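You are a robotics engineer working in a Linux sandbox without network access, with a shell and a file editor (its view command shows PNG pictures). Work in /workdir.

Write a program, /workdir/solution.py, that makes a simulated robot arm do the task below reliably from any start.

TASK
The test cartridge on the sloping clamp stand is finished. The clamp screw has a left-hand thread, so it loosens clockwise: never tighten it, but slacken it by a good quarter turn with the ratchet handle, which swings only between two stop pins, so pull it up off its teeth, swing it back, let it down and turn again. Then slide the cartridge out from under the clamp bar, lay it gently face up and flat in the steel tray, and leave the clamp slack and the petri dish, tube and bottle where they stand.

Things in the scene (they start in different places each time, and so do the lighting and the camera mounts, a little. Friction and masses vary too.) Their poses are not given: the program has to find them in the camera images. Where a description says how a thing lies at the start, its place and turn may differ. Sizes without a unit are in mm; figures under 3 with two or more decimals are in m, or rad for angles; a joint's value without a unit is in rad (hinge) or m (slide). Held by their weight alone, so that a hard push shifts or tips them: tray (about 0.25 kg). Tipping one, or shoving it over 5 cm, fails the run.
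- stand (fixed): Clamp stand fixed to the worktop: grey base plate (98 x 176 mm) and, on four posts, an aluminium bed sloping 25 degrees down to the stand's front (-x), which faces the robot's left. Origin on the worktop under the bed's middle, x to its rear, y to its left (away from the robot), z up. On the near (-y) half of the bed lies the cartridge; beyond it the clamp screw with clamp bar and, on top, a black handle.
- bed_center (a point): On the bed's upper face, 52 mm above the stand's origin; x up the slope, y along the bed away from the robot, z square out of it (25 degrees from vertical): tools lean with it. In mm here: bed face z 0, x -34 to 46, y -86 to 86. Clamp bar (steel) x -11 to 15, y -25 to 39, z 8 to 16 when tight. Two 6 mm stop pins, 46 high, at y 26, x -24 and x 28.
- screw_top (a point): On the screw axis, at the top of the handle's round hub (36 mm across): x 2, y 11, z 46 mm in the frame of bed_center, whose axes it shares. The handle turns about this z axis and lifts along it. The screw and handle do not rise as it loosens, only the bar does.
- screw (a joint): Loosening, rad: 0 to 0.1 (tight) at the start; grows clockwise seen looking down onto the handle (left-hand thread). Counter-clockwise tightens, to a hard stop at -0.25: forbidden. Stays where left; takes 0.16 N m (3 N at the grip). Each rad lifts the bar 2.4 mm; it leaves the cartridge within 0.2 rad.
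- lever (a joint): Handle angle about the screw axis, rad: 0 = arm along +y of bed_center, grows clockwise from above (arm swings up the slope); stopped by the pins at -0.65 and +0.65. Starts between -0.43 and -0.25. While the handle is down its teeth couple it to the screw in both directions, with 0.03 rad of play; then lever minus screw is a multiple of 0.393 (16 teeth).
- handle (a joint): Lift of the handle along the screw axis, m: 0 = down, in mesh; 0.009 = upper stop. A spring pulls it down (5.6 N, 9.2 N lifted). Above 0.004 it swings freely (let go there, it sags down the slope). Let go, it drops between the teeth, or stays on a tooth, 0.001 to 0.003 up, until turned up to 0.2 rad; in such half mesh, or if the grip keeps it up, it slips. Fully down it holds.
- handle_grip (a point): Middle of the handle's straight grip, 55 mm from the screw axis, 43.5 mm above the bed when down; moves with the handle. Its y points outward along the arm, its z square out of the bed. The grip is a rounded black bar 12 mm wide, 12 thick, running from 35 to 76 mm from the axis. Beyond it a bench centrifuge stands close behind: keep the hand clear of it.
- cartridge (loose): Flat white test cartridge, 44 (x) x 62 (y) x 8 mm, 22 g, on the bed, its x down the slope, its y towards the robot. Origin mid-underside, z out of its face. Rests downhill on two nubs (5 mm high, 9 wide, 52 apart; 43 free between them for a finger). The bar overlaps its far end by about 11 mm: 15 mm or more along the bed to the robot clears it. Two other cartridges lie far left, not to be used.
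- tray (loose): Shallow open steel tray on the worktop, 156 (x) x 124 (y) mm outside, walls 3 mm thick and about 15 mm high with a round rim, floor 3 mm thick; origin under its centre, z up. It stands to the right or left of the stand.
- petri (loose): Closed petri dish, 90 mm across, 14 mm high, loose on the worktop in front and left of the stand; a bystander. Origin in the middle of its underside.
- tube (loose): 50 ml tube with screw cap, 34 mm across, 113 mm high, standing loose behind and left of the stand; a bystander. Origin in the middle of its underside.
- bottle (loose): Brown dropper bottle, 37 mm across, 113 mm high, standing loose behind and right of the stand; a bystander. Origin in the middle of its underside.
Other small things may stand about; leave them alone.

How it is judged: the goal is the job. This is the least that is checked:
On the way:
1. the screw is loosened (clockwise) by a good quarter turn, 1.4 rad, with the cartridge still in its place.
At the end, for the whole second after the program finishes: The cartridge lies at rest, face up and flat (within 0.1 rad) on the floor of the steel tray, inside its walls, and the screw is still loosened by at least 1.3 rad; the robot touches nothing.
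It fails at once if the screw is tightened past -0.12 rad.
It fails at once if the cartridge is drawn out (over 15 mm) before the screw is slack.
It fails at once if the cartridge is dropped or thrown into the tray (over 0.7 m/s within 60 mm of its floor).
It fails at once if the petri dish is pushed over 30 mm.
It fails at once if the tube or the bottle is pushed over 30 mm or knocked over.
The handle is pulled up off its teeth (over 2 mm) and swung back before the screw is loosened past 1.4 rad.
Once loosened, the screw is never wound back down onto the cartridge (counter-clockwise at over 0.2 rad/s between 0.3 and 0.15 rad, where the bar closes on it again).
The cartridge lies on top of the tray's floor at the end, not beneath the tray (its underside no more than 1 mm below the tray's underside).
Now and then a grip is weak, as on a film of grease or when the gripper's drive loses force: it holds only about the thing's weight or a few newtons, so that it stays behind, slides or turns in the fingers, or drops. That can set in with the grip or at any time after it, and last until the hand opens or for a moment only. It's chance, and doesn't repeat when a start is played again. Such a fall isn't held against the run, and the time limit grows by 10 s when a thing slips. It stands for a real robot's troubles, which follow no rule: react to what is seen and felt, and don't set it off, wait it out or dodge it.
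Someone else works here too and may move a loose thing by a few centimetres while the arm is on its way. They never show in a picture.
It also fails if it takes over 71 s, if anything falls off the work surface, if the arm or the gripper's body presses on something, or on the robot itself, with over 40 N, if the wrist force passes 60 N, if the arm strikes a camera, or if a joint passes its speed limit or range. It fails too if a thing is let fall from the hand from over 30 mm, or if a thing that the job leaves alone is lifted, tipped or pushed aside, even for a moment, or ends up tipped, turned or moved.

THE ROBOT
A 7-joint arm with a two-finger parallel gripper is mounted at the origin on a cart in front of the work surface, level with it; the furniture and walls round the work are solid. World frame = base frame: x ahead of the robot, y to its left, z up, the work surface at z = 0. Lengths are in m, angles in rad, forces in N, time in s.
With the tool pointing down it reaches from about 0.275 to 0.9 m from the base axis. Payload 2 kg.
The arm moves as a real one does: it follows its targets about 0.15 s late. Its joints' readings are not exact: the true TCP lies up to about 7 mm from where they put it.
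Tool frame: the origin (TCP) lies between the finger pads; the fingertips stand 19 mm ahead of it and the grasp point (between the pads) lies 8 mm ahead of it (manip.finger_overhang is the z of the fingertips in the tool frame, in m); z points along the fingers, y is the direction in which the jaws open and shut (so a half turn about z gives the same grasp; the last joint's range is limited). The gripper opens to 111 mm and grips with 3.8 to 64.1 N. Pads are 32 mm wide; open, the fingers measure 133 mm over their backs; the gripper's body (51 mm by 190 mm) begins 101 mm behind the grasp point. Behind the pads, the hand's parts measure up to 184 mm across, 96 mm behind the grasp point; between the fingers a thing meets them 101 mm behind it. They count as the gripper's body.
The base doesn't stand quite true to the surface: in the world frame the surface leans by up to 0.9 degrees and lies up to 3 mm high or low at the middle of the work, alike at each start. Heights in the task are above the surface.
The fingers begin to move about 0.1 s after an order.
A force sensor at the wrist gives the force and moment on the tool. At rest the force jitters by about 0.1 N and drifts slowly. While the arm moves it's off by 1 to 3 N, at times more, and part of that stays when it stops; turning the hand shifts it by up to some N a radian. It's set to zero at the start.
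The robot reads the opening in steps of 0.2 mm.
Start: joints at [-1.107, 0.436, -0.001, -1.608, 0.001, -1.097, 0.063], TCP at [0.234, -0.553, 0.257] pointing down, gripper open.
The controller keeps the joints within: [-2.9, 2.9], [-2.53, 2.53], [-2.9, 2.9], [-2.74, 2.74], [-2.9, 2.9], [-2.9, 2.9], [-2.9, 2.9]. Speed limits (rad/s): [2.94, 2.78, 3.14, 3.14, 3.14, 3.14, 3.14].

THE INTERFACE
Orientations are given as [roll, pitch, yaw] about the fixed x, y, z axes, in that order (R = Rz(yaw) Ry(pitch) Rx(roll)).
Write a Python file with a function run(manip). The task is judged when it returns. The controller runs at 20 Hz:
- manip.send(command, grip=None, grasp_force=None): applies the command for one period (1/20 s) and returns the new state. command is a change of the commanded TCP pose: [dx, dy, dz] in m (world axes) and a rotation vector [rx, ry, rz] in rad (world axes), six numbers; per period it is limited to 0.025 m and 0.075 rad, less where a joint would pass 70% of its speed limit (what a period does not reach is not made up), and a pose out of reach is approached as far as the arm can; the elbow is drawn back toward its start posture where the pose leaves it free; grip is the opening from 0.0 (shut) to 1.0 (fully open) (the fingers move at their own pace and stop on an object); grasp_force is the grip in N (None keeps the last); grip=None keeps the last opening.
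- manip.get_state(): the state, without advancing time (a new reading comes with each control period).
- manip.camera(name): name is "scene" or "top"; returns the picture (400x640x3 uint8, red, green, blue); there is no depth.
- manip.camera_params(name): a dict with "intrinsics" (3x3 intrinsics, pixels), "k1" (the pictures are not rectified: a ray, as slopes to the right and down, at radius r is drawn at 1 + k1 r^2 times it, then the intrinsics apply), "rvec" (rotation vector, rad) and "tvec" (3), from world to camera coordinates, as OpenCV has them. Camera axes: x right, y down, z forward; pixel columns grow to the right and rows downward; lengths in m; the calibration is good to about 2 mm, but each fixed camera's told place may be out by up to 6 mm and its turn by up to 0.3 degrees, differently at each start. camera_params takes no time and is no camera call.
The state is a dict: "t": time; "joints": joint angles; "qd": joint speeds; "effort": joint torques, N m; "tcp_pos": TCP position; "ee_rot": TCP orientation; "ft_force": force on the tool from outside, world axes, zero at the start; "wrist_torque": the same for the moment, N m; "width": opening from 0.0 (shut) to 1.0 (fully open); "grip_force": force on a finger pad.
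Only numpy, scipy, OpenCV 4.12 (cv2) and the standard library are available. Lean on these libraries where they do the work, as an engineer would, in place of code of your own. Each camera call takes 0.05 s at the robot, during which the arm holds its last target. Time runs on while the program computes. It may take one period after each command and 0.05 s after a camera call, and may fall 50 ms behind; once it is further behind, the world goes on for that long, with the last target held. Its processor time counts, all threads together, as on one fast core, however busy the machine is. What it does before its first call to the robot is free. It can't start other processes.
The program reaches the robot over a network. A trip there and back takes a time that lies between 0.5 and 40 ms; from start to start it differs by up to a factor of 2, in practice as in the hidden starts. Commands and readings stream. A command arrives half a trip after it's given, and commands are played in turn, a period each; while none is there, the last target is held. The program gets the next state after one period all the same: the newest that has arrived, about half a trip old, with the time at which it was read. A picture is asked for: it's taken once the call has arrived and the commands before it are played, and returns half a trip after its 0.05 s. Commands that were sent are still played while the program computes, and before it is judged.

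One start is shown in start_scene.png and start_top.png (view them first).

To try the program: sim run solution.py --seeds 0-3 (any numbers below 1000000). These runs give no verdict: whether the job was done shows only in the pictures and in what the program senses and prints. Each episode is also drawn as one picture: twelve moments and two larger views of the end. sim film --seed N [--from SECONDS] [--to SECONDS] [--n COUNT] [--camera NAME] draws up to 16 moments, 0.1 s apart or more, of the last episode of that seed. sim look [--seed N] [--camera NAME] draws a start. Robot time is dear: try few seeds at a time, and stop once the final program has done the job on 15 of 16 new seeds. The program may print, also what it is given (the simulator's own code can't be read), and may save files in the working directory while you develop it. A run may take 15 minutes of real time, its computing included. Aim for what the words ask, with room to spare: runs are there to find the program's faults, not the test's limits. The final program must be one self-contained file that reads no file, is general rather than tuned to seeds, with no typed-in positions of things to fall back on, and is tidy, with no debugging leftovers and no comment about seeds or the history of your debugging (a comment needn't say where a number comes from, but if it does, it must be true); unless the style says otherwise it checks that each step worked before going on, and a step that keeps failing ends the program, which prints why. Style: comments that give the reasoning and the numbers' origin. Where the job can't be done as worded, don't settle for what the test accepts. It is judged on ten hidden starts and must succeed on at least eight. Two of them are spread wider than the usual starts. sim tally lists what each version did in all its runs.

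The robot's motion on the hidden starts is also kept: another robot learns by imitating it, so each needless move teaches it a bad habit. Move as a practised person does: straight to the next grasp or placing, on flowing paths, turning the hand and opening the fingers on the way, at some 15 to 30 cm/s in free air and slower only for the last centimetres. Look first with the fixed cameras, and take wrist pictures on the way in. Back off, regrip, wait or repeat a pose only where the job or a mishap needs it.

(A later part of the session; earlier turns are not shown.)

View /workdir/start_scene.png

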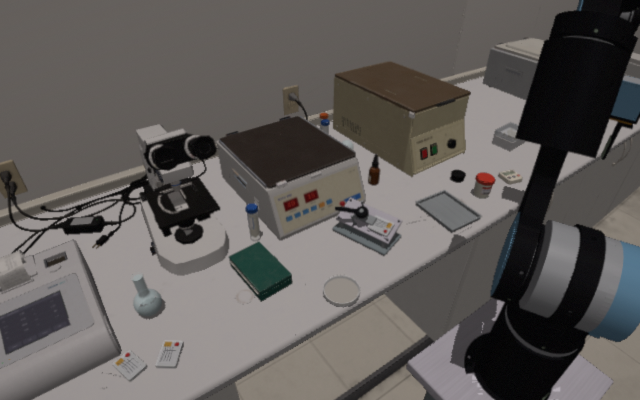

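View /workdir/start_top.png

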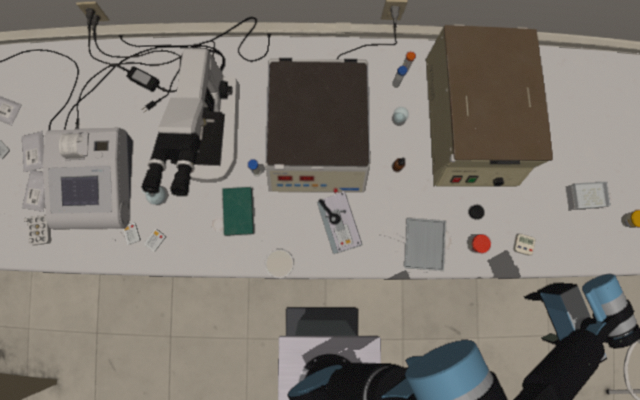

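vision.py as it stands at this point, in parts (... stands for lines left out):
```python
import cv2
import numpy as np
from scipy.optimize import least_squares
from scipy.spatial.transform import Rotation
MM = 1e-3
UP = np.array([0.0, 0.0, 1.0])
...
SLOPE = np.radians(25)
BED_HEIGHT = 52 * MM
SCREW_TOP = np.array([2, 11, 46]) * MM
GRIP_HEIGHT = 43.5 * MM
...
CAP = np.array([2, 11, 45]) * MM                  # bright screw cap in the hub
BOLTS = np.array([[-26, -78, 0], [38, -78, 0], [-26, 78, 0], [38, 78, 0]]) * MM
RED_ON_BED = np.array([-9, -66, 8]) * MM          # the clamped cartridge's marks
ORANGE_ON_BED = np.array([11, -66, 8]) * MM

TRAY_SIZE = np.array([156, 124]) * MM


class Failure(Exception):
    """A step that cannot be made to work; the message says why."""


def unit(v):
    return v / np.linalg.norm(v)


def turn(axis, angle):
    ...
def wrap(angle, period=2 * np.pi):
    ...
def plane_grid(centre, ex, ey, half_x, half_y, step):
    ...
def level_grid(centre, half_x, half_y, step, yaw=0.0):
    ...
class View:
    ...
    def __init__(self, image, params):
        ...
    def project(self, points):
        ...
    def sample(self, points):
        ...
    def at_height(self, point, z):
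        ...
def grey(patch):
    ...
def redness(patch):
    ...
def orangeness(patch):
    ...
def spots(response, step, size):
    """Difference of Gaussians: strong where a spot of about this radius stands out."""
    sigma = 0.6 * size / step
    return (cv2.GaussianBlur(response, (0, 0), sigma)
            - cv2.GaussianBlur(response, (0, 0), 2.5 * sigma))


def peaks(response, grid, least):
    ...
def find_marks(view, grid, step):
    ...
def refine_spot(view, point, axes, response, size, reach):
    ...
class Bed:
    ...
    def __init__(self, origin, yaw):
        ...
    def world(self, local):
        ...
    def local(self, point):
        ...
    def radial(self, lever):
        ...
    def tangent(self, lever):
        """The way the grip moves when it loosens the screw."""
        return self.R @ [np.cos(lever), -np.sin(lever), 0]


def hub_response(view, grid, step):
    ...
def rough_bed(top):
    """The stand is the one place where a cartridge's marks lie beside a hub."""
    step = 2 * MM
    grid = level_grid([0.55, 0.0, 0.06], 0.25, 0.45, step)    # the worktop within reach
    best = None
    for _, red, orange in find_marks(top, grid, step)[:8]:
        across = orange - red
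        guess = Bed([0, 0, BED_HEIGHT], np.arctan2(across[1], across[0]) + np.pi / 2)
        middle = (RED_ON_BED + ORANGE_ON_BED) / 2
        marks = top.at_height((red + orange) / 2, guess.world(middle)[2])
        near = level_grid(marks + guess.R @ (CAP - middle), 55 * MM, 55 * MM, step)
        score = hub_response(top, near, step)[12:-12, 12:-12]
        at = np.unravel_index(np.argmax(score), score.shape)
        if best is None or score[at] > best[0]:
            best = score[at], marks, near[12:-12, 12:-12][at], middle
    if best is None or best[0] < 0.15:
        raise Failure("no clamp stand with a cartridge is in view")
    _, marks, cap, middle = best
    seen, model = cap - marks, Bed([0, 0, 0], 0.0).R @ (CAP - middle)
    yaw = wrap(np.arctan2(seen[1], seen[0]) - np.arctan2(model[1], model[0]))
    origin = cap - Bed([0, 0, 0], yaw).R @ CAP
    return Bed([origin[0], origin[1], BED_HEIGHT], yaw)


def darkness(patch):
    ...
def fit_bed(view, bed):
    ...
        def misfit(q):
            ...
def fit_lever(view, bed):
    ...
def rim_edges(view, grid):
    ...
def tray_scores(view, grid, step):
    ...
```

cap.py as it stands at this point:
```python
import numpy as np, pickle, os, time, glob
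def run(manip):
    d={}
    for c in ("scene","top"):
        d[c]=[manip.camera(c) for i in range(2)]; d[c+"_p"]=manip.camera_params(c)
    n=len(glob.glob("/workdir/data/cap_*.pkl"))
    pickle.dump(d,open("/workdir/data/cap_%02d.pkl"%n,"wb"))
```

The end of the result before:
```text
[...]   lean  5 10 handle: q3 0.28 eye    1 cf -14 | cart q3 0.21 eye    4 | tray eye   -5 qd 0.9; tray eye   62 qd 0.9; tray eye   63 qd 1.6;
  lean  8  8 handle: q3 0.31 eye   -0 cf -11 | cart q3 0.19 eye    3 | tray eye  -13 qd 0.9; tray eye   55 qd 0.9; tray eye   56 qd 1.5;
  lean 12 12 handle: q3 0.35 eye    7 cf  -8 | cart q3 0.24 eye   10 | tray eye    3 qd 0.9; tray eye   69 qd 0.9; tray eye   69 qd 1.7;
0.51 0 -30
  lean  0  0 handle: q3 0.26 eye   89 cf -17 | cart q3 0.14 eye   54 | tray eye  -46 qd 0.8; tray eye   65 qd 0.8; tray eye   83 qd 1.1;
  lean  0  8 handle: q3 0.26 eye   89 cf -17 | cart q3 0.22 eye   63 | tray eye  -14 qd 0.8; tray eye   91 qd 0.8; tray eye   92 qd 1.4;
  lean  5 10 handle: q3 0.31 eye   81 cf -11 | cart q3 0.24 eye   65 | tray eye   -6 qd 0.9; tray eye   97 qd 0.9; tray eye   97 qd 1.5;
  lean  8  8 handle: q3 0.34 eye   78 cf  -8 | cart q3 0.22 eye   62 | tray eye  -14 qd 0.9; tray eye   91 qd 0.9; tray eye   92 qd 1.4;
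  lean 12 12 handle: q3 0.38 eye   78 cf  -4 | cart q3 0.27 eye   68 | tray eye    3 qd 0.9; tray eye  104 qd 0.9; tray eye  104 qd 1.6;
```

```bash
cd /workdir; cat > solution.py <<'E'
"""Slacken the ratchet clamp, draw the cartridge out and lay it in the tray.

The fixed cameras give every angle well but places only to about a centimetre, so touch does
the rest: closing on the handle finds it sideways, the arc it forces on the hand gives the screw
axis, and a fingertip finds the bed. The screw cannot be seen turning; its travel is counted
from the torque that it takes.

Positions are those of the grasp point, in m in the world frame, unless marked * MM.
"""
import cv2
import numpy as np
from scipy.optimize import least_squares
from scipy.spatial.transform import Rotation

MM = 1e-3
DT = 0.05
UP = np.array([0.0, 0.0, 1.0])

# ---- The stand, in the frame of bed_center (from the task sheet) ----
SLOPE = np.radians(25)
BED_HEIGHT = 52 * MM
SCREW = np.array([2, 11]) * MM
GRIP_HEIGHT = 43.5 * MM
BAR_WIDTH = 12 * MM
TOOTH = 2 * np.pi / 16
# Landmarks that the sheet does not give, triangulated from pictures of the stand.
CAP = np.array([2, 11, 45]) * MM                  # the bright screw cap in the hub
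BOLTS = np.array([[-26, -78, 0], [38, -78, 0], [-26, 78, 0], [38, 78, 0]]) * MM

# ---- Cartridge and tray ----
CARTRIDGE = np.array([44, 62, 8]) * MM
# The bar ends at y -25 and overlaps it by 11 mm, which puts its middle at y -45.
CLAMPED = np.array([2, -45, 0]) * MM
# Its red dot and orange label, from mid-underside along the bed's axes, measured in pictures.
RED = np.array([-11, -21, 8]) * MM
ORANGE = np.array([9, -21, 8]) * MM
TRAY_SIZE = np.array([156, 124]) * MM
TRAY_WALL = 3 * MM                                # walls and floor
RIM_HEIGHT = 12 * MM                              # where the rim's edges show, just below its top

# ---- The hand ----
OPENING = 111 * MM
GRASP_AHEAD = 8 * MM                              # grasp point ahead of the TCP
# The hand always leans back towards the robot about its jaw axis. That keeps its wide body off
# the centrifuge, and the wrist off the microscope's eyepieces, which overhang the bench at wrist
# height. The pads' near corner then is the lowest point: half a pad back, 11 mm ahead.
LEAN = np.radians(15)
LOW_CORNER = np.array([-16, 0, 11]) * MM
SENSOR_BEHIND = 0.222                             # measured: wrist torque per sideways pad force


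class Failure(Exception):
    """A step that cannot be made to work; the message says why."""


class Slip(Exception):
    """The thing in the fingers is no longer held."""


def unit(v):
    return v / np.linalg.norm(v)


def turn(axis, angle):
    return Rotation.from_rotvec(np.asarray(axis) * angle).as_matrix()


def rotation_between(start, end):
    return Rotation.from_matrix(end @ start.T).as_rotvec()


def wrap(angle, period=2 * np.pi):
    return (angle + period / 2) % period - period / 2


def smooth(u):
    u = np.clip(u, 0, 1)
    return u * u * (3 - 2 * u)


def level(point, z):
    return np.array([point[0], point[1], z])


class Bed:
    """The frame of bed_center. At yaw 0 its y axis points straight away from the robot."""

    def __init__(self, origin, yaw):
        self.origin = np.array(origin, float)
        self.yaw = yaw
        self.R = turn(UP, yaw - np.pi / 2) @ turn([0, 1, 0], -SLOPE)
        self.along, self.normal = self.R[:, 1], self.R[:, 2]

    def world(self, local):
        return self.origin + np.asarray(local) @ self.R.T

    def local(self, point):
        return (point - self.origin) @ self.R

    def radial(self, lever):
        return self.R @ [np.sin(lever), np.cos(lever), 0]

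    def tangent(self, lever):
        """The way the grip moves when it loosens the screw."""
        return self.R @ [np.cos(lever), -np.sin(lever), 0]


# ======================================= Seeing =======================================

def plane_grid(centre, axes, half_x, half_y, step):
    """World points on a plane; the two indices run along the first two of the axes."""
    a = np.arange(-round(half_x / step), round(half_x / step) + 1) * step
    b = np.arange(-round(half_y / step), round(half_y / step) + 1) * step
    return centre + a[:, None, None] * axes[:, 0] + b[None, :, None] * axes[:, 1]


def bench_grid(z, step, yaw=0.0):
    """The strip of worktop that the arm can reach."""
    spare = 0.6 * abs(np.sin(yaw))
    return plane_grid(np.array([0.55, 0.0, z]), turn(UP, yaw), 0.25 + spare, 0.6, step)


class View:
    """One picture with its calibration, balanced so that the lit worktop is white."""

    def __init__(self, image, params):
        self.K = np.asarray(params["intrinsics"], float)
        self.k1 = params["k1"]
        self.R = Rotation.from_rotvec(np.array(params["rvec"])).as_matrix()
        self.t = np.asarray(params["tvec"], float)
        self.eye = -self.R.T @ self.t
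        self.image = image.astype(np.float32)
        # The worktop is the commonest light thing, even with the arm in the picture.
        colours = self.sample(bench_grid(0.0, 0.02)).reshape(-1, 3)
        order = np.argsort(colours.sum(axis=1))
        self.image /= np.median(colours[order[int(0.7 * len(order)):]], axis=0)

    def project(self, points):
        q = points @ self.R.T + self.t
        x, y = q[..., 0] / q[..., 2], q[..., 1] / q[..., 2]
        bend = 1 + self.k1 * (x * x + y * y)
        return np.stack([self.K[0, 0] * x * bend + self.K[0, 2],
                         self.K[1, 1] * y * bend + self.K[1, 2]], -1)

    def sample(self, points):
        """The colours seen at a grid of world points."""
        return cv2.remap(self.image, self.project(points).astype(np.float32), None,
                         cv2.INTER_LINEAR, borderMode=cv2.BORDER_REPLICATE)

    def onto(self, point, origin, normal=UP):
        """Where the line of sight through a point meets a plane."""
        ray = point - self.eye
        return self.eye + ray * ((origin - self.eye) @ normal) / (ray @ normal)


def grey(patch):
    return (patch[..., 0] + patch[..., 1] + patch[..., 2]) / 3


def darkness(patch):
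    return -grey(patch)


def redness(patch):
    r, g, b = cv2.split(patch)
    return (r - g - np.abs(g - b)) / (grey(patch) + 0.1)


def orangeness(patch):
    r, g, b = cv2.split(patch)
    return (np.minimum(r, g) - b) / (grey(patch) + 0.1)


def colourfulness(patch):
    r, g, b = cv2.split(patch)
    return (np.abs(r - g) + np.abs(g - b)) / (grey(patch) + 0.05)


def spots(response, step, size):
    """Difference of Gaussians: strong where a spot of about this radius stands out."""
    sigma = 0.6 * size / step
    return (cv2.GaussianBlur(response, (0, 0), sigma)
            - cv2.GaussianBlur(response, (0, 0), 2.5 * sigma))


def peaks(response, grid, least):
    top = (response == cv2.dilate(response, np.ones((7, 7), np.uint8))) & (response > least)
    return list(zip(grid[top], response[top]))


def refine_spot(view, point, axes, response, size, reach):
    """The best spot within reach of a predicted place, in the axes' plane, and its strength."""
    step = 0.5 * MM
    half = reach + 2.5 * size
    grid = plane_grid(point, axes, half, half, step)
    score = spots(response(view.sample(grid)), step, size)
    score[np.linalg.norm(grid - point, axis=-1) > reach] = 0
    best = np.unravel_index(np.argmax(score), score.shape)
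    weight = np.clip(score - 0.6 * score[best], 0, None)
    weight[np.linalg.norm(grid - grid[best], axis=-1) > 1.5 * size] = 0
    if weight.sum() <= 0:
        return point, 0.0
    return np.tensordot(weight, grid, 2) / weight.sum(), float(score[best])


def find_marks(view):
    """The (red dot, orange label) pairs of all face-up cartridges, the clearest first.
    They are given on a plane midway between the heights of worktop and bed."""
    step = 2 * MM
    grid = bench_grid(0.035, step)
    patch = view.sample(grid)
    reds = peaks(spots(redness(patch), step, 4 * MM), grid, 0.04)
    oranges = peaks(spots(orangeness(patch), step, 5 * MM), grid, 0.10)
    pairs = [(a * b, red, orange) for red, a in reds for orange, b in oranges
             if 13 * MM < np.linalg.norm(red - orange) < 25 * MM]
    return [pair[1:] for pair in sorted(pairs, key=lambda pair: -pair[0])]


def hub_response(view, grid, step):
    """Strong at a black ring with a bright middle: the hub (18 mm in radius) and its cap."""
    light = np.minimum(grey(view.sample(grid)), 1.0)
    n = round(26 * MM / step)
    radius = np.hypot(*np.mgrid[-n:n + 1, -n:n + 1]) * step / MM
    middle, ring, outside = radius < 4, (radius > 9) & (radius < 15), (radius > 22) & (radius < 26)
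    kernel = 0.5 * middle / middle.sum() + 0.5 * outside / outside.sum() - ring / ring.sum()
    return cv2.filter2D(light, -1, kernel.astype(np.float32))[n:-n, n:-n], grid[n:-n, n:-n]


def rough_bed(top, pairs):
    """The stand is the one place where a cartridge's marks lie beside a hub."""
    middle = CLAMPED + (RED + ORANGE) / 2
    candidates = []
    for red, orange in pairs[:10]:
        across = orange - red
        guess = Bed(BED_HEIGHT * UP, np.arctan2(across[1], across[0]) + np.pi / 2)
        marks = top.onto((red + orange) / 2, guess.world(middle))
        near = plane_grid(marks + guess.R @ (CAP - middle), np.eye(3), 55 * MM, 55 * MM, 2 * MM)
        score, places = hub_response(top, near, 2 * MM)
        candidates.append((score.max(), marks, places.reshape(-1, 3)[np.argmax(score)]))
    score, marks, cap = max(candidates, key=lambda c: c[0], default=(0, None, None))
    if score < 0.15:
        raise Failure("no clamp stand with a cartridge is in view")
    seen, model = cap - marks, Bed(np.zeros(3), 0.0).R @ (CAP - middle)
    yaw = wrap(np.arctan2(seen[1], seen[0]) - np.arctan2(model[1], model[0]))
    return Bed(level(cap - Bed(np.zeros(3), yaw).R @ CAP, BED_HEIGHT), yaw)


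def fit_bed(view, bed):
    """The bed's place and yaw as this one camera sees them, or None if it cannot tell."""
    # The cameras disagree by up to some 15 mm, so lock on to the orange label first.
    expected = bed.world(CLAMPED + ORANGE)
    label, strength = refine_spot(view, expected, bed.R, orangeness, 5 * MM, 28 * MM)
    if strength < 0.08:
        return None
    bed = Bed(bed.origin + view.onto(label, expected) - expected, bed.yaw)
    landmarks = [(CLAMPED + ORANGE, orangeness, 5 * MM), (CLAMPED + RED, redness, 4 * MM),
                 (CAP, grey, 5 * MM)] + [(bolt, darkness, 3 * MM) for bolt in BOLTS]
    for reach in (7 * MM, 4 * MM):
        model, pixels = [], []
        for local, response, size in landmarks:
            spot, strength = refine_spot(view, bed.world(local), bed.R, response, size, reach)
            if strength > 0.015:
                model.append(local)
                pixels.append(view.project(spot))
        if len(model) < 4:
            return None

        def misfit(q):
            return (view.project(Bed(level(q, BED_HEIGHT), q[2]).world(model)) - pixels).ravel()

        # Cauchy loss, because a shadow or the handle may have spoilt a bolt.
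        fit = least_squares(misfit, [*bed.origin[:2], bed.yaw], loss="cauchy", f_scale=0.4,
                            x_scale=[1, 1, 10], max_nfev=12)
        bed = Bed(level(fit.x, BED_HEIGHT), fit.x[2])
    return bed if np.median(np.abs(fit.fun)) < 0.7 else None


def fit_lever(view, bed):
    """The handle's angle: the direction from the screw in which the black bar lies."""
    angles = np.arange(-0.7, 0.7, 0.005)
    radii = np.arange(38, 72, 2) * MM
    local = np.stack([SCREW[0] + np.outer(np.sin(angles), radii),
                      SCREW[1] + np.outer(np.cos(angles), radii),
                      np.full((len(angles), len(radii)), GRIP_HEIGHT)], -1)
    light = grey(view.sample(bed.world(local))).mean(axis=1)
    darkest = np.argmin(light)
    # Only the core counts, because a shadow beside the bar is nearly as dark.
    weight = np.clip(light[darkest] + 0.15 - light, 0, None)
    weight[np.abs(angles - angles[darkest]) > 0.15] = 0
    return float(weight @ angles / weight.sum())


def edge_maps(patch):
    """Edge strength across each grid axis, 0 to 1. It is capped at the contrast of a faint rim,
    so that one strong edge cannot make up for missing ones."""
    light = np.log(grey(patch) + 0.1)
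    return [np.minimum(np.abs(cv2.Sobel(light, cv2.CV_32F, *order)) / 8 / 0.04, 1)
            for order in ((0, 1), (1, 0))]


def along_sides(maps, size, step):
    """For a tray centred on each grid point, the mean of the maps along each of its sides."""
    h0, h1 = np.round((size - TRAY_WALL) / 2 / step).astype(int)
    ends, flanks = cv2.blur(maps[0], (2 * h1 - 3, 3)), cv2.blur(maps[1], (3, 2 * h0 - 3))
    return np.array([np.roll(ends, h0, 0), np.roll(ends, -h0, 0),
                     np.roll(flanks, h1, 1), np.roll(flanks, -h1, 1)])


def find_tray(top):
    """Search the whole bench for four rim edges round a plain grey floor: (centre, yaw)."""
    step = 4 * MM
    best = 0.0, None, None
    for yaw in np.radians(np.arange(-42, 45, 6)):
        grid = bench_grid(RIM_HEIGHT, step, yaw)
        patch = top.sample(grid)
        edges = edge_maps(patch)
        steel = ((colourfulness(patch) < 0.3) & (grey(patch) > 0.3)).astype(np.float32)
        for size, quarter in ((TRAY_SIZE, 0), (TRAY_SIZE[::-1], np.pi / 2)):
            floor = tuple(int(n) for n in (size[::-1] - 35 * MM) / step)
            score = (along_sides(edges, size, step).prod(axis=0) ** 0.25
                     * (1 - cv2.blur(np.maximum(*edges), floor)) * cv2.blur(steel, floor) ** 2)
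            score[(np.abs(grid[..., 0] - 0.55) > 0.18) | (np.abs(grid[..., 1]) > 0.52)] = 0
            if score.max() > best[0]:
                best = score.max(), grid.reshape(-1, 3)[np.argmax(score)], yaw + quarter
    if best[0] < 0.4:
        raise Failure("no steel tray is in view")
    return best[1], wrap(best[2], np.pi)


class Obstacles:
    """How far each place is from anything that may stand as high as the hand's body comes down.
    Bottle, tube cap and instruments are all dark or coloured; worktop and tray are neither."""

    STEP = 4 * MM

    def __init__(self, top):
        grid = bench_grid(0.11, self.STEP)
        patch = top.sample(grid)
        free = (grey(patch) > 0.4) & (colourfulness(patch) < 0.45)
        self.corner = grid[0, 0, :2]
        self.distance = cv2.distanceTransform(free.astype(np.uint8), cv2.DIST_L2, 3) * self.STEP

    def clearance(self, points):
        cells = np.round((points[..., :2] - self.corner) / self.STEP).astype(int)
        cells = np.clip(cells, 0, np.array(self.distance.shape) - 1)
        return self.distance[cells[..., 0], cells[..., 1]]


class Scene:
    """Where things are, kept in the arm's own coordinates once touch has linked the two."""

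    def __init__(self, views):
        top = views[0]
        pairs = find_marks(top)
        rough = rough_bed(top, pairs)
        fits = [fit_bed(view, rough) for view in views]
        good = [(view, fit) for view, fit in zip(views, fits) if fit is not None]
        if not good:
            raise Failure("the stand's landmarks cannot be made out")
        self.bed = Bed(np.mean([fit.origin for _, fit in good], axis=0),
                       np.mean([fit.yaw for _, fit in good]))
        self.lever = np.mean([fit_lever(view, fit) for view, fit in good])
        # Each camera's own idea of the bed's place; the difference from self.bed is its error.
        self.bed_seen = [(fit or self.bed).origin for fit in fits]
        self.obstacles = Obstacles(top)
        # Look-alikes, such as the spare cartridges, must not be taken for a dropped one.
        self.other_marks = [[orange for _, orange in marks
                             if np.linalg.norm(view.onto(orange, origin) - origin) > 0.09]
                            for view, origin, marks
                            in zip(views, self.bed_seen, (pairs, find_marks(views[1])))]
        centre, self.tray_yaw = find_tray(top)
        self.tray_seen = centre - self.bed_seen[0]       # relative to the bed, so free of that error
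        self.track_tray(views)

    @property
    def tray(self):
        """The middle of the tray's floor."""
        return self.bed.origin + self.tray_seen + (TRAY_WALL - RIM_HEIGHT) * UP

    def track_tray(self, views):
        """Follow the tray if someone has moved it, from whatever the arm leaves visible of it."""
        step, reach = 3 * MM, 60 * MM
        n = round(reach / step)
        near_home = 1 - 0.12 * np.minimum(np.hypot(*np.mgrid[-n:n + 1, -n:n + 1]) / 5, 1)
        best = 0.0, None, None
        for twist in np.radians([0, -5, 5, -11, 11, -18, 18]):
            axes = turn(UP, self.tray_yaw + twist)
            shifts = plane_grid(np.zeros(3), axes, *(TRAY_SIZE / 2 + reach + 2 * step), step)
            evidence = visible = 0
            for view, origin in zip(views, self.bed_seen):
                patch = view.sample(origin + self.tray_seen + shifts)
                # The arm is black and blue, with grey bands that closing the mask covers.
                hidden = (grey(patch) < 0.28) | (patch[..., 2] > 1.25 * patch[..., 0])
                hidden = cv2.morphologyEx(hidden.astype(np.uint8), cv2.MORPH_OPEN, np.ones((4, 4)))
                hidden = cv2.morphologyEx(hidden, cv2.MORPH_CLOSE, np.ones((21, 21)))
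                clear = 1 - cv2.dilate(hidden, np.ones((7, 7))).astype(np.float32)
                evidence += along_sides([e * clear for e in edge_maps(patch)], TRAY_SIZE, step)
                visible += along_sides([clear, clear], TRAY_SIZE, step)
            i, j = shifts.shape[0] // 2, shifts.shape[1] // 2
            window = np.s_[i - n:i + n + 1, j - n:j + n + 1]
            # A hidden side counts as middling; the old pose wins unless a new one is clearly better.
            score = ((evidence + 0.04) / (visible + 0.1)).prod(axis=0)[window] ** 0.25
            score *= near_home * (1 - 0.2 * abs(twist))
            if score.max() > best[0]:
                best = score.max(), shifts[window].reshape(-1, 3)[np.argmax(score)], twist
        if best[0] > 0.5:
            self.tray_seen = self.tray_seen + best[1]
            self.tray_yaw += best[2]

    def find_cartridge(self, views):
        """The cartridge's (mid-underside, axes), if a camera shows it face up, else None.
        The axes are those of the bed when it is clamped: y away from its marks, z out of its face."""
        for view, origin, others in zip(views, self.bed_seen, self.other_marks):
            bed = Bed(origin, self.bed.yaw)
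            for red, orange in find_marks(view):
                if any(np.linalg.norm(orange - other) < 15 * MM for other in others):
                    continue
                # The marks must be on white plastic, not on the arm or an instrument's panel.
                if np.median(grey(view.sample(plane_grid((red + orange) / 2, np.eye(3),
                                                         16 * MM, 16 * MM, 2 * MM)))) < 0.35:
                    continue
                face = bed.world([0, 0, CARTRIDGE[2]])
                x, y, _ = bed.local(view.onto((red + orange) / 2, face, bed.normal))
                if -40 * MM < x < 46 * MM and -115 * MM < y < 0:
                    axes = bed.R
                else:
                    face, axes = (TRAY_WALL + CARTRIDGE[2]) * UP, np.eye(3)
                normal = axes[:, 2]
                red, orange = (refine_spot(view, view.onto(spot, face, normal), axes, response,
                                           4.5 * MM, 4 * MM)[0]
                               for spot, response in ((red, redness), (orange, orangeness)))
                across = unit(orange - red)
                axes = np.column_stack([across, np.cross(normal, across), normal])
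                middle = (red + orange) / 2 - axes @ (RED + ORANGE) / 2
                return middle + self.bed.origin - origin, axes
        return None

    def in_tray(self, middle, axes):
        """Whether all four corners are inside the walls, so that it can only lie on the floor."""
        corners = middle + plane_grid(np.zeros(3), axes, 1, 1, 1)[::2, ::2] @ axes * CARTRIDGE / 2 @ axes.T
        inside = (corners - self.tray) @ turn(UP, self.tray_yaw)
        return bool(np.all(np.abs(inside[..., :2]) < TRAY_SIZE / 2 - TRAY_WALL - 1 * MM))


# ======================================= Moving =======================================

def hand_pose(ahead, normal):
    """The hand over a plane, leaning back from `ahead`, with its jaws shutting across that."""
    jaw = np.cross(ahead, normal)
    return turn(jaw, LEAN) @ np.column_stack([ahead, jaw, -normal])


def rounded(points):
    """A dense path through the points, with the corners rounded off."""
    u = np.linspace(0, 1, 24)[:, None]
    pieces, last = [], points[0]
    for a, b, c in zip(points, points[1:], points[2:]):
        cut = 0.5 * min(np.linalg.norm(a - b), np.linalg.norm(c - b))
        enter, leave = b + cut * unit(a - b), b + cut * unit(c - b)
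        pieces += [last + u * (enter - last),
                   (1 - u) ** 2 * enter + 2 * u * (1 - u) * b + u ** 2 * leave]
        last = leave
    path = np.vstack(pieces + [last + u * (points[-1] - last)])
    return path[np.r_[True, np.linalg.norm(np.diff(path, axis=0), axis=1) > 1e-7]]


class Arm:
    """Keeps the commanded pose (goal, goal_R) and the latest readings."""

    # Hard contact builds some 3 N for each mm/s before the lagging arm can be stopped.
    TOUCH_SPEED = 6 * MM

    def __init__(self, manip):
        self.manip = manip
        self.forces, self.torques = [], []
        self._read(manip.get_state())
        self.goal, self.goal_R = self.pos.copy(), self.R.copy()

    def _read(self, state):
        self.R = Rotation.from_euler("xyz", state["ee_rot"]).as_matrix()
        self.pos = state["tcp_pos"] + GRASP_AHEAD * self.R[:, 2]
        self.width = state["width"] * OPENING
        self.pad_force = state["grip_force"]
        self.forces.append(np.array(state["ft_force"]))
        self.torques.append(np.array(state["wrist_torque"]))

    def force(self, periods=2):
        return np.mean(self.forces[-periods:], axis=0)

    def earlier(self, readings):
        """The mean of 0.1 to 0.4 s ago. The sensor's offset creeps with the hand's pose,
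        so a contact is judged against this and not against zero."""
        return np.mean(readings[-8:-2] or readings, axis=0)

    def bumped(self):
        """A jump in force well above the 1 to 3 N that motion causes."""
        return np.linalg.norm(self.force(1) - self.earlier(self.forces)) > 9

    @property
    def corner(self):
        return self.pos + self.R @ LOW_CORNER

    def look(self):
        return [View(self.manip.camera(name), self.manip.camera_params(name))
                for name in ("top", "scene")]

    def step(self, pos=None, R=None, width=None, squeeze=None):
        pos = self.goal if pos is None else pos
        R = self.goal_R if R is None else R
        shift = pos - self.goal - GRASP_AHEAD * (R[:, 2] - self.goal_R[:, 2])
        command = np.r_[shift, rotation_between(self.goal_R, R)]
        self.goal, self.goal_R = np.array(pos), R
        self._read(self.manip.send(command, grip=None if width is None else width / OPENING,
                                   grasp_force=squeeze))

    def hold(self, periods, width=None, squeeze=None):
        for _ in range(periods):
            self.step(width=width, squeeze=squeeze)

    def halt(self, back_off=np.zeros(3)):
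        """Take back what the arm has not yet done; it trails its goal by 0.15 s."""
        target = self.pos + back_off
        while (gap := np.linalg.norm(target - self.goal)) > 1e-6:
            self.step(self.goal + (target - self.goal) * min(1, 20 * MM / gap))

    def glide(self, points, R=None, speed=0.28, first=0.0, last=0.0, turning=(0.0, 1.0),
              width=None, width_from=0.0, stop=None):
        """One flowing move through the points, entered and left at the speeds first and last.
        The hand turns to R, and from width_from on the jaws go to width (shares of the way).
        Returns False if stop() cut it short."""
        path = rounded([self.goal, *points])
        ds = np.linalg.norm(np.diff(path, axis=0), axis=1)
        s = np.r_[0, np.cumsum(ds)]
        start_R = self.goal_R
        spin = np.zeros(3) if R is None else rotation_between(start_R, R)
        turned = smooth((s / s[-1] - turning[0]) / (turning[1] - turning[0]))
        heading = np.diff(path, axis=0) / ds[:, None]
        bend = np.r_[0, 2 * np.linalg.norm(np.diff(heading, axis=0), axis=1) / (ds[1:] + ds[:-1]), 0]
        twist = np.linalg.norm(spin) * np.gradient(turned, s)
        # At most 0.8 m/s^2 in bends and 0.8 rad/s; braking is gentler than speeding up.
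        v = np.minimum(speed, np.minimum(np.sqrt(0.8 / (bend + 1e-6)), 0.8 / (twist + 1e-6)))
        v[0], v[-1] = first, last
        for i in range(len(ds)):
            v[i + 1] = min(v[i + 1], np.sqrt(v[i] ** 2 + 2 * 0.5 * ds[i]))
        for i in reversed(range(len(ds))):
            v[i] = min(v[i], np.sqrt(v[i + 1] ** 2 + 2 * 0.3 * ds[i]))
        times = np.r_[0, np.cumsum(2 * ds / (v[1:] + v[:-1]))]
        for t in np.linspace(0, times[-1], int(np.ceil(times[-1] / DT)) + 1)[1:]:
            self.step(np.array([np.interp(t, times, axis) for axis in path.T]),
                      turn(spin, np.interp(t, times, turned)) @ start_R,
                      width if np.interp(t, times, s) >= width_from * s[-1] else None)
            if stop is not None and stop():
                return False
        return True

    def touch(self, normal, reach):
        """Sink against a surface's normal until it is felt. Returns whether it was."""
        for _ in range(int(reach / (self.TOUCH_SPEED * DT))):
            if (self.force(1) - self.earlier(self.forces)) @ normal > 3.5:
                return True
            self.step(self.goal - normal * self.TOUCH_SPEED * DT)
        return False

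    def ease_off(self, normal, gap):
        """After a touch: stop pressing, and stand this far above where the touch was felt."""
        self.step(self.goal + normal * ((self.pos - self.goal) @ normal + gap))


# ===================================== The ratchet =====================================

class Ratchet:
    """Works the handle, held rigidly: the hand's angle leads and its place yields to the force."""

    # The pads cover 42 to 74 mm from the axis: on the grip (35 to 76), outside the pins (33).
    RADIUS = 58 * MM
    SQUEEZE = 50
    LIFT = 7.5 * MM          # well above the 4 mm that frees it, short of the stop at 9
    # Measured: the teeth give this much before they pass on the screw's 0.16 N m.
    WIND_UP = 0.11
    LOADED = 0.08            # N m; half the screw's torque
    # Two strokes, two teeth apart, leave the screw at 0.58 + 3 * TOOTH - WIND_UP = 1.65 rad.
    # Had a tooth been skipped it would be at 1.26; ENOUGH tells the two apart.
    FIRST_END, LAST_END, ENOUGH = 0.50, 0.58, 1.52

    def __init__(self, arm, bed, lever):
        self.arm, self.bed = arm, bed
        self.lever = self.start_lever = lever
        self.centre = bed.world([*SCREW, GRIP_HEIGHT - 2 * MM])      # bar well into the pads
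        self.radius = self.RADIUS
        self.lift = 0.0
        self.zero_force = self.zero_torque = None
        self.arc = []            # (lever, x, y on the bed) since the present grip was taken
        self.history = []        # (lever, torque about the screw), all along
        self.unloaded = []       # the same, while the handle was known to be free of the screw

    def pose(self):
        radial = self.bed.radial(self.lever)
        return (self.centre + self.radius * radial + self.lift * self.bed.normal,
                hand_pose(radial, self.bed.normal))

    def angle(self):
        """The lever's angle, from the hand's measured one."""
        jaw = self.arm.R[:, 1] @ self.bed.R
        return np.arctan2(-jaw[1], jaw[0])

    def load(self, periods=2):
        """The handle's force on the hand: (in the plane of its swing, along the screw)."""
        force = self.arm.force(periods) - self.zero_force
        axial = force @ self.bed.normal
        return force - axial * self.bed.normal, axial

    def torque(self):
        """Torque against loosening. It is taken about the line from the screw to the sensor,
        which the lean brings nearly onto the screw's axis, so the noisy force is not needed."""
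        line = self.radius * self.bed.radial(self.angle()) - SENSOR_BEHIND * self.arm.R[:, 2]
        return (self.arm.torques[-1] - self.zero_torque) @ unit(line)

    def torque_offset(self, lever):
        """The sensor's offset grows evenly as the hand turns."""
        angles, torques = np.array(self.unloaded).T
        if np.ptp(angles) < 0.3:
            return np.mean(torques)
        return np.polyval(np.polyfit(angles, torques, 1), lever)

    def screw(self):
        """How far the screw is loosened: the handle's travel while it carried the screw's torque."""
        levers, torques = np.array(self.history).T
        torques = torques - self.torque_offset(levers)
        # At first the clamp's own tension helps and the torque is low, but the teeth are known
        # to be in mesh: lever minus screw is one tooth.
        first = np.argmax(levers > self.start_lever + 0.35)
        turned = levers[first] + TOOTH - self.WIND_UP
        steps, torques = np.diff(levers[first:]), torques[first:]
        driving = (torques[1:] > self.LOADED) & (steps > 0)
        undoing = (torques[1:] < -self.LOADED) & (steps < 0)
        # From LOADED to the full torque takes another 0.03 rad each time the load comes on.
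        onsets = np.sum((torques[1:] > self.LOADED) & (torques[:-1] <= self.LOADED))
        return turned + steps[driving | undoing].sum() - 0.03 * onsets

    def follow(self, press=None):
        """One period along the arc, giving way to side forces. With press (N) the height is
        regulated too. The gains are what the arm's lag allows: it is stiffer along the tool."""
        arm = self.arm
        side, axial = self.load()
        self.centre = self.centre + 0.7 * MM * DT * side
        if press is not None:
            self.centre = self.centre + 0.22 * MM * DT * (axial - press) * self.bed.normal
        arm.step(*self.pose())
        self.arc.append((self.angle(), *self.bed.local(arm.pos)[:2]))
        self.history.append((self.angle(), self.torque()))
        if arm.pad_force < 0.4 * self.SQUEEZE or arm.width < BAR_WIDTH - 3 * MM:
            raise Slip("the grip on the handle gave way")

    def sweep(self, target):
        """Levers for a smooth swing at 0.6 rad/s on average."""
        start, periods = self.lever, int(abs(target - self.lever) / 0.6 / DT) + 3
        return [start + (target - start) * smooth(i / periods) for i in range(1, periods + 1)]

    def fit_arc(self):
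        """The circle that the handle made the hand follow: (axis on the bed, radius)."""
        levers, x, y = np.array(self.arc).T
        one, zero = np.ones_like(x), np.zeros_like(x)
        model = np.vstack([np.c_[one, zero, np.sin(levers)], np.c_[zero, one, np.cos(levers)]])
        fit = np.linalg.lstsq(model, np.r_[x, y], rcond=None)[0]
        return fit[:2], fit[2]

    def take_hold(self, doubt):
        """Straddle the grip, whose place is known to within doubt, and close on it.

        3 N turn the screw, so the jaws must not drag the handle to their middle. The hand stands
        to the clockwise side, so that the first pad to touch can only loosen, and once that pad
        is felt the hand moves over while the other closes."""
        arm, tangent = self.arm, self.bed.tangent(self.lever)
        self.lift, self.arc = 0.0, []
        pos, R = self.pose()
        width = BAR_WIDTH + 4 * doubt + 8 * MM
        beside = pos + doubt * tangent
        if np.linalg.norm(beside - arm.goal) > 0.05:
            arrived = arm.glide([beside - 0.09 * R[:, 2], beside], R, turning=(0, 0.85),
                                width=width, stop=arm.bumped)
        else:
            arm.hold(4, width)
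            arrived = arm.glide([beside], R, speed=0.05, stop=arm.bumped)
        if not arrived:
            arm.halt(-10 * MM * R[:, 2])
            raise Failure("the hand struck something on its way to the handle")
        arm.hold(3)
        while arm.pad_force < 0.08 and width > 2 * MM:
            width -= 2 * MM
            arm.step(width=width, squeeze=10)
        if arm.width < BAR_WIDTH - 3 * MM:
            raise Slip("the jaws closed on nothing at the handle")
        self.zero_force = arm.earlier(arm.forces)
        if self.zero_torque is None:
            self.zero_torque = arm.earlier(arm.torques)
            self.unloaded += [(self.lever, 0.0)] * 5
        # The torque about the pads' width tells which of them touched; it took about 0.5 mm.
        side = 1 if (arm.torques[-1] - arm.earlier(arm.torques)) @ R[:, 0] > -0.03 else -1
        gap = max(0.0, (arm.width - BAR_WIDTH) / 2 + 0.5 * MM)
        self.centre = self.centre + ((arm.pos - pos) @ tangent - side * gap) * tangent
        # The fingers run on for 0.13 s and take the handle some 3 mm along: follow it there.
        self.lever += 0.05 if side > 0 else 0.0
        start, (pos, end_R) = arm.goal, self.pose()
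        periods = max(3, int(gap / (1.5 * MM)))
        for u in np.arange(1, periods + 1) / periods:
            arm.step(start + u * (pos - start), turn(rotation_between(R, end_R), u) @ R,
                     width + u * (BAR_WIDTH - width))
        arm.hold(4, 0.0, self.SQUEEZE)
        if abs(arm.width - BAR_WIDTH) > 3 * MM:
            raise Slip("the jaws did not close on the handle")

    def stroke(self, end):
        """Turn clockwise, bearing down a little so that the grip cannot hold it out of mesh."""
        for self.lever in self.sweep(end) + [end] * 2:
            self.follow(press=3)
            if np.linalg.norm(self.load()[0]) > 22:
                # Something is in the way, a pin or the centrifuge: this stroke ends here.
                self.lever = self.angle() - 0.02
                self.follow()
                break
        if np.ptp([lever for lever, _, _ in self.arc]) > 0.5:
            radius = self.fit_arc()[1]
            self.centre = self.centre - (radius - self.radius) * self.bed.radial(self.lever)
            self.radius = radius

    def change_height(self, lift):
        start = self.lift
        for u in np.arange(1, 9) / 8:
            self.lift = start + smooth(u) * (lift - start)
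            self.follow()

    def swing_back(self, teeth):
        """Pull the handle off its teeth, swing it back and seat it in a gap between them."""
        gap = self.lever - self.WIND_UP - teeth * TOOTH
        self.change_height(self.LIFT)
        for _ in range(3):
            self.follow()
        # Held this high the spring pulls with 8.6 N; below 5.6 N the handle is still down.
        if -self.load(3)[1] < 5.6:
            raise Slip("the handle stayed down")
        self.unloaded += self.history[-3:]
        for self.lever in self.sweep(gap) + [gap]:
            self.follow()
            # Should it drop, the swing would wind the screw down again.
            lever, torque = self.history[-1]
            if -self.load(3)[1] < 3.5 or torque - self.torque_offset(lever) < -self.LOADED:
                raise Slip("the handle dropped on the way back")
            self.unloaded.append((lever, torque))
        self.change_height(0.8 * MM)
        # It is seated when it carries the spring's pull itself and pushes back.
        for _ in range(30):
            if self.load()[1] > 1:
                return
            self.follow(press=6)
        raise Slip("the handle did not seat")

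    def loosen(self):
        """Returns the screw axis as felt, in the bed's x and y."""
        doubt, holding, slips, strokes = 9 * MM, False, 0, 0
        while True:
            try:
                if not holding:
                    self.take_hold(doubt)
                    holding, doubt = True, 4 * MM
                if self.lever < self.FIRST_END - 0.15:
                    self.stroke(self.LAST_END if strokes else self.FIRST_END)
                    strokes += 1
                if self.screw() > self.ENOUGH:
                    return self.fit_arc()[0]
                if strokes >= 5:
                    raise Failure("five strokes have not slackened the screw")
                one_will_do = self.screw() + TOOTH + self.LAST_END - self.lever > self.ENOUGH + 0.05
                room_for_two = self.lever - self.WIND_UP - 2 * TOOTH > -self.LAST_END
                self.swing_back(2 if room_for_two and not one_will_do else 1)
            except Slip as slip:
                slips += 1
                if slips > 3:
                    raise Failure(f"{slip}, again and again") from None
                print(f"{slip}: taking a new grip")
                # Stop the swing where the hand is, a period's turn at a time.
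                stop_at, holding = self.angle(), False
                while abs(stop_at - self.lever) > 1e-6:
                    self.lever += np.clip(stop_at - self.lever, -0.07, 0.07)
                    self.arm.step(*self.pose())


# ==================================== The cartridge ====================================

# The pads' low corner goes to the cartridge's middle, so that the rest of the leaning pad grips
# round its centre of mass, passes over the far nub, and can travel 20 mm before the near one.
CORNER_ON_CARTRIDGE = -1.5 * MM
CORNER_GAP = 1.5 * MM        # fingertips above the surface while they grip
CARRY_HEIGHT = 0.14          # the underside clears the 113 mm bottle and tube


def holds_cartridge(arm):
    return arm.width > CARTRIDGE[0] - 5 * MM


def close_on_cartridge(arm, via, corner, ahead, normal, doubt, width):
    """Come down astride the cartridge, feel for what it lies on (within doubt) and close.
    Returns the height of that surface above the one expected."""
    R = hand_pose(ahead, normal)
    above = corner + doubt * normal - R @ LOW_CORNER
    if not arm.glide([*via, above + 0.05 * normal, above], R, last=arm.TOUCH_SPEED,
                     turning=(0.12, 0.8), width=width, width_from=0.1, stop=arm.bumped):
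        arm.halt(10 * MM * normal)
        raise Slip("the fingers struck something on the way to the cartridge")
    if not arm.touch(normal, 2 * doubt + 8 * MM):
        raise Slip("nothing was felt under the fingers")
    height = (arm.corner - corner) @ normal
    arm.ease_off(normal, CORNER_GAP)
    arm.hold(2)
    # 15 N is ample for 22 g, and still lets it settle flat when it is set down.
    arm.hold(6, 0.0, 15)
    if abs(arm.width - CARTRIDGE[0]) > 4 * MM:
        raise Slip("the jaws did not close on the cartridge")
    if arm.pad_force < 8:
        raise Slip("the grip on the cartridge is weak")
    return height


def pick_from_bed(arm, scene, via, middle, axes, doubt):
    """Grip the cartridge on the bed. Returns the waypoints that draw it clear of the bar."""
    bed = scene.bed
    # A little uphill, so that closing lifts it off the nubs instead of crushing it against them.
    x, y, _ = bed.local(middle + axes @ [1 * MM, CORNER_ON_CARTRIDGE, 0])
    if x < 8 * MM:
        y = max(y, -61 * MM)                  # the near nub begins at y -66.5
    height = close_on_cartridge(arm, via, bed.world([x, y, 0]), axes[:, 1], bed.normal,
                                doubt, CARTRIDGE[0] + 14 * MM)
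    if abs(height) < doubt + 3 * MM:
        scene.bed = Bed(bed.origin + height * bed.normal, bed.yaw)
    # 15 mm clears the bar, which now stands over 3 mm above it; by 20 mm the finger must be
    # over the 5 mm nub. One that has already come part of the way has less to go.
    to_go = max(3 * MM, 17 * MM - (CLAMPED[1] - bed.local(middle)[1]))
    return [arm.goal + bed.R @ [1.5 * MM, -to_go, 1.2 * MM],
            arm.goal + bed.R @ [2 * MM, -to_go - 6 * MM, 8 * MM]]


def pick_up_again(arm, scene, middle, axes):
    """Grip a cartridge that has slipped. Returns the waypoints that take it off its place."""
    via = [level(arm.goal, max(arm.goal[2], middle[2] + 0.08) + 5 * MM)]
    if np.linalg.norm((middle - arm.goal)[:2]) > 0.06:
        via = [level(arm.goal, max(arm.goal[2], CARRY_HEIGHT) + 5 * MM), level(middle, CARRY_HEIGHT)]
    # Either end of it may face the robot; the hand leans over that one.
    if axes[:, 1] @ middle < 0:
        axes = axes * [-1, -1, 1]
    if axes[2, 2] < 0.99:
        return pick_from_bed(arm, scene, via, middle, axes, 5 * MM)
    # It may lie on the worktop, in the tray or on something flat.
    corner = middle + CORNER_ON_CARTRIDGE * axes[:, 1] + 6 * MM * UP
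    close_on_cartridge(arm, via, corner, axes[:, 1], UP, 14 * MM, CARTRIDGE[0] + 20 * MM)
    return [arm.goal + 8 * MM * UP]


def plan_placing(scene):
    """The place in the tray and the hand's pose there: (grasp point at touch-down, R)."""
    square = wrap(scene.tray_yaw, np.pi / 2)
    # The instruments line the back of the bench, so the farther back the tray stands, the nearer
    # to its front wall the cartridge goes; 20 mm of room remain.
    depth = TRAY_SIZE[0 if abs(wrap(scene.tray_yaw - square, np.pi)) < 0.1 else 1]
    short = np.clip(scene.tray[0] - 0.48, 0, depth / 2 - TRAY_WALL - CARTRIDGE[1] / 2 - 20 * MM)
    place = scene.tray - short * turn(UP, square)[:, 0]

    def merit(yaw):
        # The underside of the hand's body (51 x 190 mm) comes lower than the bottle's top.
        R = hand_pose(turn(UP, yaw)[:, 0], UP)
        body = plane_grid(place - R @ LOW_CORNER - 0.1 * R[:, 2], R, 0.025, 0.095, 5 * MM)
        near = np.maximum(25 * MM - scene.obstacles.clearance(body), 0)
        return -near.max() - 3 * near.mean() - 8 * MM * abs(yaw - square) - 4 * MM * abs(yaw)

    ahead = turn(UP, max(square + np.radians(np.arange(-45, 46, 9)), key=merit))[:, 0]
    R = hand_pose(ahead, UP)
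    return place + CORNER_ON_CARTRIDGE * ahead + CORNER_GAP * UP - R @ LOW_CORNER, R


def carry(arm, scene, way_out):
    """Take the cartridge off its place and to a stop short of the tray's floor."""
    def trouble():
        return not holds_cartridge(arm) or arm.bumped()

    def go(points, R=None, **options):
        if not arm.glide(points, R, stop=trouble, **options):
            arm.halt()
            arm.hold(3)
            raise Slip("the cartridge caught on something" if holds_cartridge(arm)
                       else "the cartridge slipped out")

    end, R = plan_placing(scene)
    go(way_out, speed=0.045, last=0.045)
    # Coming in along the leaning fingers keeps the wrist in front of the microscope.
    high = end - R[:, 2] * CARRY_HEIGHT / np.cos(LEAN)
    # The elbow swings a long way as the hand leaves the slope, which limits the speed.
    go([level(arm.goal, high[2]), high, high + 0.05 * R[:, 2]], R, speed=0.2, first=0.045,
       last=0.05, turning=(0.05, 0.95))
    scene.track_tray(arm.look())
    end, R = plan_placing(scene)
    go([end + 0.045 * UP - 0.01 * R[:, 2], end + 5 * MM * UP], R, speed=0.15, first=0.05,
       last=arm.TOUCH_SPEED, turning=(0.0, 0.7))
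    return end


def set_down(arm, end):
    """Lower the cartridge onto the floor, let go and lift the hand clear."""
    if not arm.touch(UP, 20 * MM):
        raise Slip("the tray's floor was not felt")
    arm.ease_off(UP, 0.6 * MM)
    arm.hold(2)
    arm.hold(4, CARTRIDGE[0] + 10 * MM)
    arm.glide([arm.goal + 0.025 * UP, arm.goal + 0.025 * UP - 0.1 * arm.goal_R[:, 2]])


def look_for_cartridge(arm, scene):
    """Find the cartridge, moving the hand out of the cameras' way only if it hides it."""
    up = level(arm.goal, max(arm.goal[2], CARRY_HEIGHT) + 0.01)
    back = up - 0.08 * unit(level(up, 0)) + 0.04 * UP
    aside = turn(UP, -0.5) @ back + 0.04 * UP                   # both cameras are to the left
    for way in ([], [up, back], [aside]):
        if way:
            arm.glide(way)
        arm.hold(2)
        views = arm.look()
        found = scene.find_cartridge(views)
        if found is not None:
            scene.track_tray(views)
            return found
    raise Failure("the cartridge is nowhere to be seen face up")


def do_job(arm):
    scene = Scene(arm.look())
    bed = scene.bed
    axis = Ratchet(arm, bed, scene.lever).loosen()
    bed = scene.bed = Bed(bed.world([*(axis - SCREW), 0]), bed.yaw)
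    arm.hold(3, BAR_WIDTH + 20 * MM)

    found = None
    for _ in range(4):
        try:
            if found is None:
                # The fingertips rise over the hub and the pins, 46 mm high, on the way.
                way_out = pick_from_bed(arm, scene, [arm.goal + 36 * MM * bed.normal],
                                        bed.world(CLAMPED), bed.R, 7 * MM)
            else:
                way_out = pick_up_again(arm, scene, *found)
            scene.track_tray(arm.look())
            set_down(arm, carry(arm, scene, way_out))
        except Slip as slip:
            print(f"{slip}: looking for it")
            arm.hold(4, CARTRIDGE[0] + 14 * MM)
        found = look_for_cartridge(arm, scene)
        if scene.in_tray(*found):
            return
    raise Failure("the cartridge is still not in the tray after four tries")


def run(manip):
    try:
        do_job(Arm(manip))
        print("done: the clamp is slack and the cartridge lies in the tray")
    except Failure as failure:
        print(f"stopped: {failure}")
E
cat > dbg.py <<'E'

def _wrap(cls,name,post):
    f=getattr(cls,name) if cls else globals()[name]
    def g(*a,**k):
        r=f(*a,**k)
        s=post(r,*a)
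        if s: print('%5.2f %s %s'%(ARM[0].manip.get_state()['t'],name,s))
        return r
    setattr(cls,name,g) if cls else globals().__setitem__(name,g)
ARM=[]
_r=lambda v:np.round(np.asarray(v)*1e3,1)
_wrap(Arm,'__init__',lambda r,a,m:ARM.append(a))
_wrap(Scene,'__init__',lambda r,s,v:NOTES.update(o=s.bed.origin,yaw=s.bed.yaw,scene=dict(bed_seen=s.bed_seen,tray_seen=s.tray_seen,tray_yaw=s.tray_yaw)) or 'bed %s yaw %.1f lever %.2f top-scene %s'%(_r(s.bed.origin),np.degrees(s.bed.yaw),s.lever,_r(s.bed_seen[0]-s.bed_seen[1])))
_wrap(Scene,'track_tray',lambda r,s,v:'%s %.0f'%(_r(s.tray_seen+s.bed_seen[0]),np.degrees(s.tray_yaw)))
_wrap(Ratchet,'take_hold',lambda r,s,d:'lever %.2f centre %s'%(s.lever,_r(s.bed.local(s.centre))))
_wrap(Ratchet,'stroke',lambda r,s,e:NOTES.update(hist=s.history,unl=s.unloaded) or 'lever %.2f screw %.2f endM %.2f arc %s r %.1f'%(s.lever,s.screw(),s.history[-1][1],_r(s.fit_arc()[0]-SCREW),s.radius*1e3))
_wrap(None,'close_on_cartridge',lambda r,*a:'height %.1f at %s'%(r*1e3,_r(a[0].corner)))
_wrap(Arm,'touch',lambda r,a,*b:'%s corner %s'%(r,_r(a.corner)))
_wrap(None,'carry',lambda r,a,*b:'planned corner %s hand yaw %.0f'%(_r(r+a.goal_R@LOW_CORNER-CORNER_GAP*UP),np.degrees(np.arctan2(a.goal_R[1,0],a.goal_R[0,0]))))
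_wrap(Scene,'in_tray',lambda r,s,m,ax:'%s %s'%(r,_r((m-s.tray)@turn(UP,s.tray_yaw))))
E
cat > t3.py <<'E'
from solution import *
import pickle,time
np.set_printoptions(precision=1,suppress=True,linewidth=200)
for i in range(16):
    d=pickle.load(open('data/cap_%02d.pkl'%i,'rb'));t=time.process_time()
    V=[View(d[c][0],d[c+'_p']) for c in('top','scene')];s=Scene(V);t1=time.process_time();c,y=find_tray(V[0]);t2=time.process_time();s.track_tray(V);t3=time.process_time()
    f=s.find_cartridge(V);t4=time.process_time();e,R=plan_placing(s)
    print(i,s.bed.origin*1e3,(s.bed_seen[0]-s.bed_seen[1])*1e3,'%.1f %.2f'%(np.degrees(s.bed.yaw),s.lever),c*1e3,(s.tray_seen+s.bed_seen[0]-c)*1e3,'%.0f'%np.degrees(s.tray_yaw),[len(o) for o in s.other_marks],s.bed.local(f[0])*1e3,'yaw %.0f'%np.degrees(np.arctan2(R[1,0],R[0,0])),'t %.2f %.3f %.3f %.3f'%(t1-t,t3-t2,t4-t3,time.process_time()-t4))
E
OMP_NUM_THREADS=1 python3 t3.py
```

```text
0 [509.2 -35.8  52. ] [11.5  0.5  0. ] 7.9 -0.30 [ 494. -264.   12.] [ 0.  0. -0.] 0 [9, 3] [  2.1 -44.3   0. ] yaw 0 t 0.20 0.009 0.017 0.001
1 [505.6  59.5  52. ] [-3.7  3.   0. ] 22.7 -0.36 [536.  400.7  12. ] [-0.3  3.  -0. ] 6 [10, 19] [  2.3 -45.3  -0. ] yaw 6 t 0.17 0.009 0.017 0.001
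2 [478.6 -14.5  52. ] [11.9 -9.2  0. ] 5.1 -0.35 [ 530. -236.   12.] [ 0.  9. -0.] 0 [7, 23] [  2.3 -44.8  -0. ] yaw 0 t 0.17 0.009 0.015 0.001
3 [481.3  27.7  52. ] [-2.5 -6.3  0. ] 37.8 -0.37 [466.  386.9  12. ] [ 0.  0. -0.] -6 [9, 18] [  1.4 -45.2  -0. ] yaw -24 t 0.17 0.009 0.012 0.001
4 [515.4   2.3  52. ] [-5.8  1.3  0. ] 0.3 -0.37 [ 601.7 -223.8   12. ] [ 0.  0. -0.] 6 [10, 4] [  1.4 -44.8   0. ] yaw -12 t 0.15 0.009 0.012 0.001
5 [517.1  37.3  52. ] [-6.2 -1.   0. ] 5.9 -0.34 [ 454.5 -239.3   12. ] [ 0. -0. -0.] 6 [9, 16] [  1.4 -45.2  -0. ] yaw 6 t 0.16 0.010 0.014 0.001
6 [521.3  -6.2  52. ] [-6.1 -2.9  0. ] 23.7 -0.31 [511.9 429.5  12. ] [-0.6  2.9 -0. ] 12 [3, 11] [  2.2 -43.6  -0. ] yaw -24 t 0.16 0.010 0.013 0.001
7 [483.7 -33.5  52. ] [10.6 -4.   0. ] -24.4 -0.34 [ 496.  -283.9   12. ] [-2.7  3.3 -0. ] -6 [11, 13] [  2.3 -44.1   0. ] yaw -6 t 0.17 0.010 0.015 0.001
8 [491.4  43.   52. ] [-8.2  1.   0. ] 7.5 -0.32 [496.8 335.4  12. ] [ 0.  0. -0.] -11 [6, 8] [  1.6 -43.8   0. ] yaw -11 t 0.15 0.009 0.012 0.001
9 [518.2 -21.9  52. ] [11.5 -2.4  0. ] 18.3 -0.32 [478. 320.  12.] [ 0.  0. -0.] 0 [13, 11] [  2.5 -43.9   0. ] yaw 0 t 0.15 0.009 0.013 0.001
10 [518.4 -32.9  52. ] [ 0.1 -0.1  0. ] 2.1 -0.39 [468.8 313.2  12. ] [ 0.  0. -0.] 6 [1, 6] [  1.5 -45.9   0. ] yaw 6 t 0.14 0.011 0.015 0.001
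11 [475.6 -84.3  52. ] [-2.1 -2.3  0. ] -2.7 -0.33 [430. 400.  12.] [ 6.  -0.5 -0. ] -5 [6, 20] [  1.8 -43.6  -0. ] yaw 22 t 0.17 0.009 0.017 0.001
12 [485.3   4.5  52. ] [0.1 5.8 0. ] 16.5 -0.33 [429.9 320.   12. ] [ 0.  0. -0.] -12 [8, 11] [  1.4 -45.6   0. ] yaw -12 t 0.18 0.010 0.016 0.001
13 [518.3  42.8  52. ] [5.4 3.3 0. ] 5.2 -0.33 [ 489.5 -230.9   12. ] [ 0.  0. -0.] -6 [1, 25] [  1.9 -43.7  -0. ] yaw -6 t 0.17 0.009 0.013 0.001
14 [514.6 -10.5  52. ] [-1.4  0.   0. ] 20.9 -0.32 [466.5 373.3  12. ] [ 0.  0. -0.] 6 [9, 18] [  1.9 -44.6  -0. ] yaw 6 t 0.16 0.009 0.012 0.001
15 [508.2  39.4  52. ] [6.9 3.  0. ] -0.6 -0.38 [ 499.1 -319.1   12. ] [-0.3  3.  -0. ] 6 [3, 18] [  1.6 -46.2  -0. ] yaw -39 t 0.17 0.009 0.014 0.001
```

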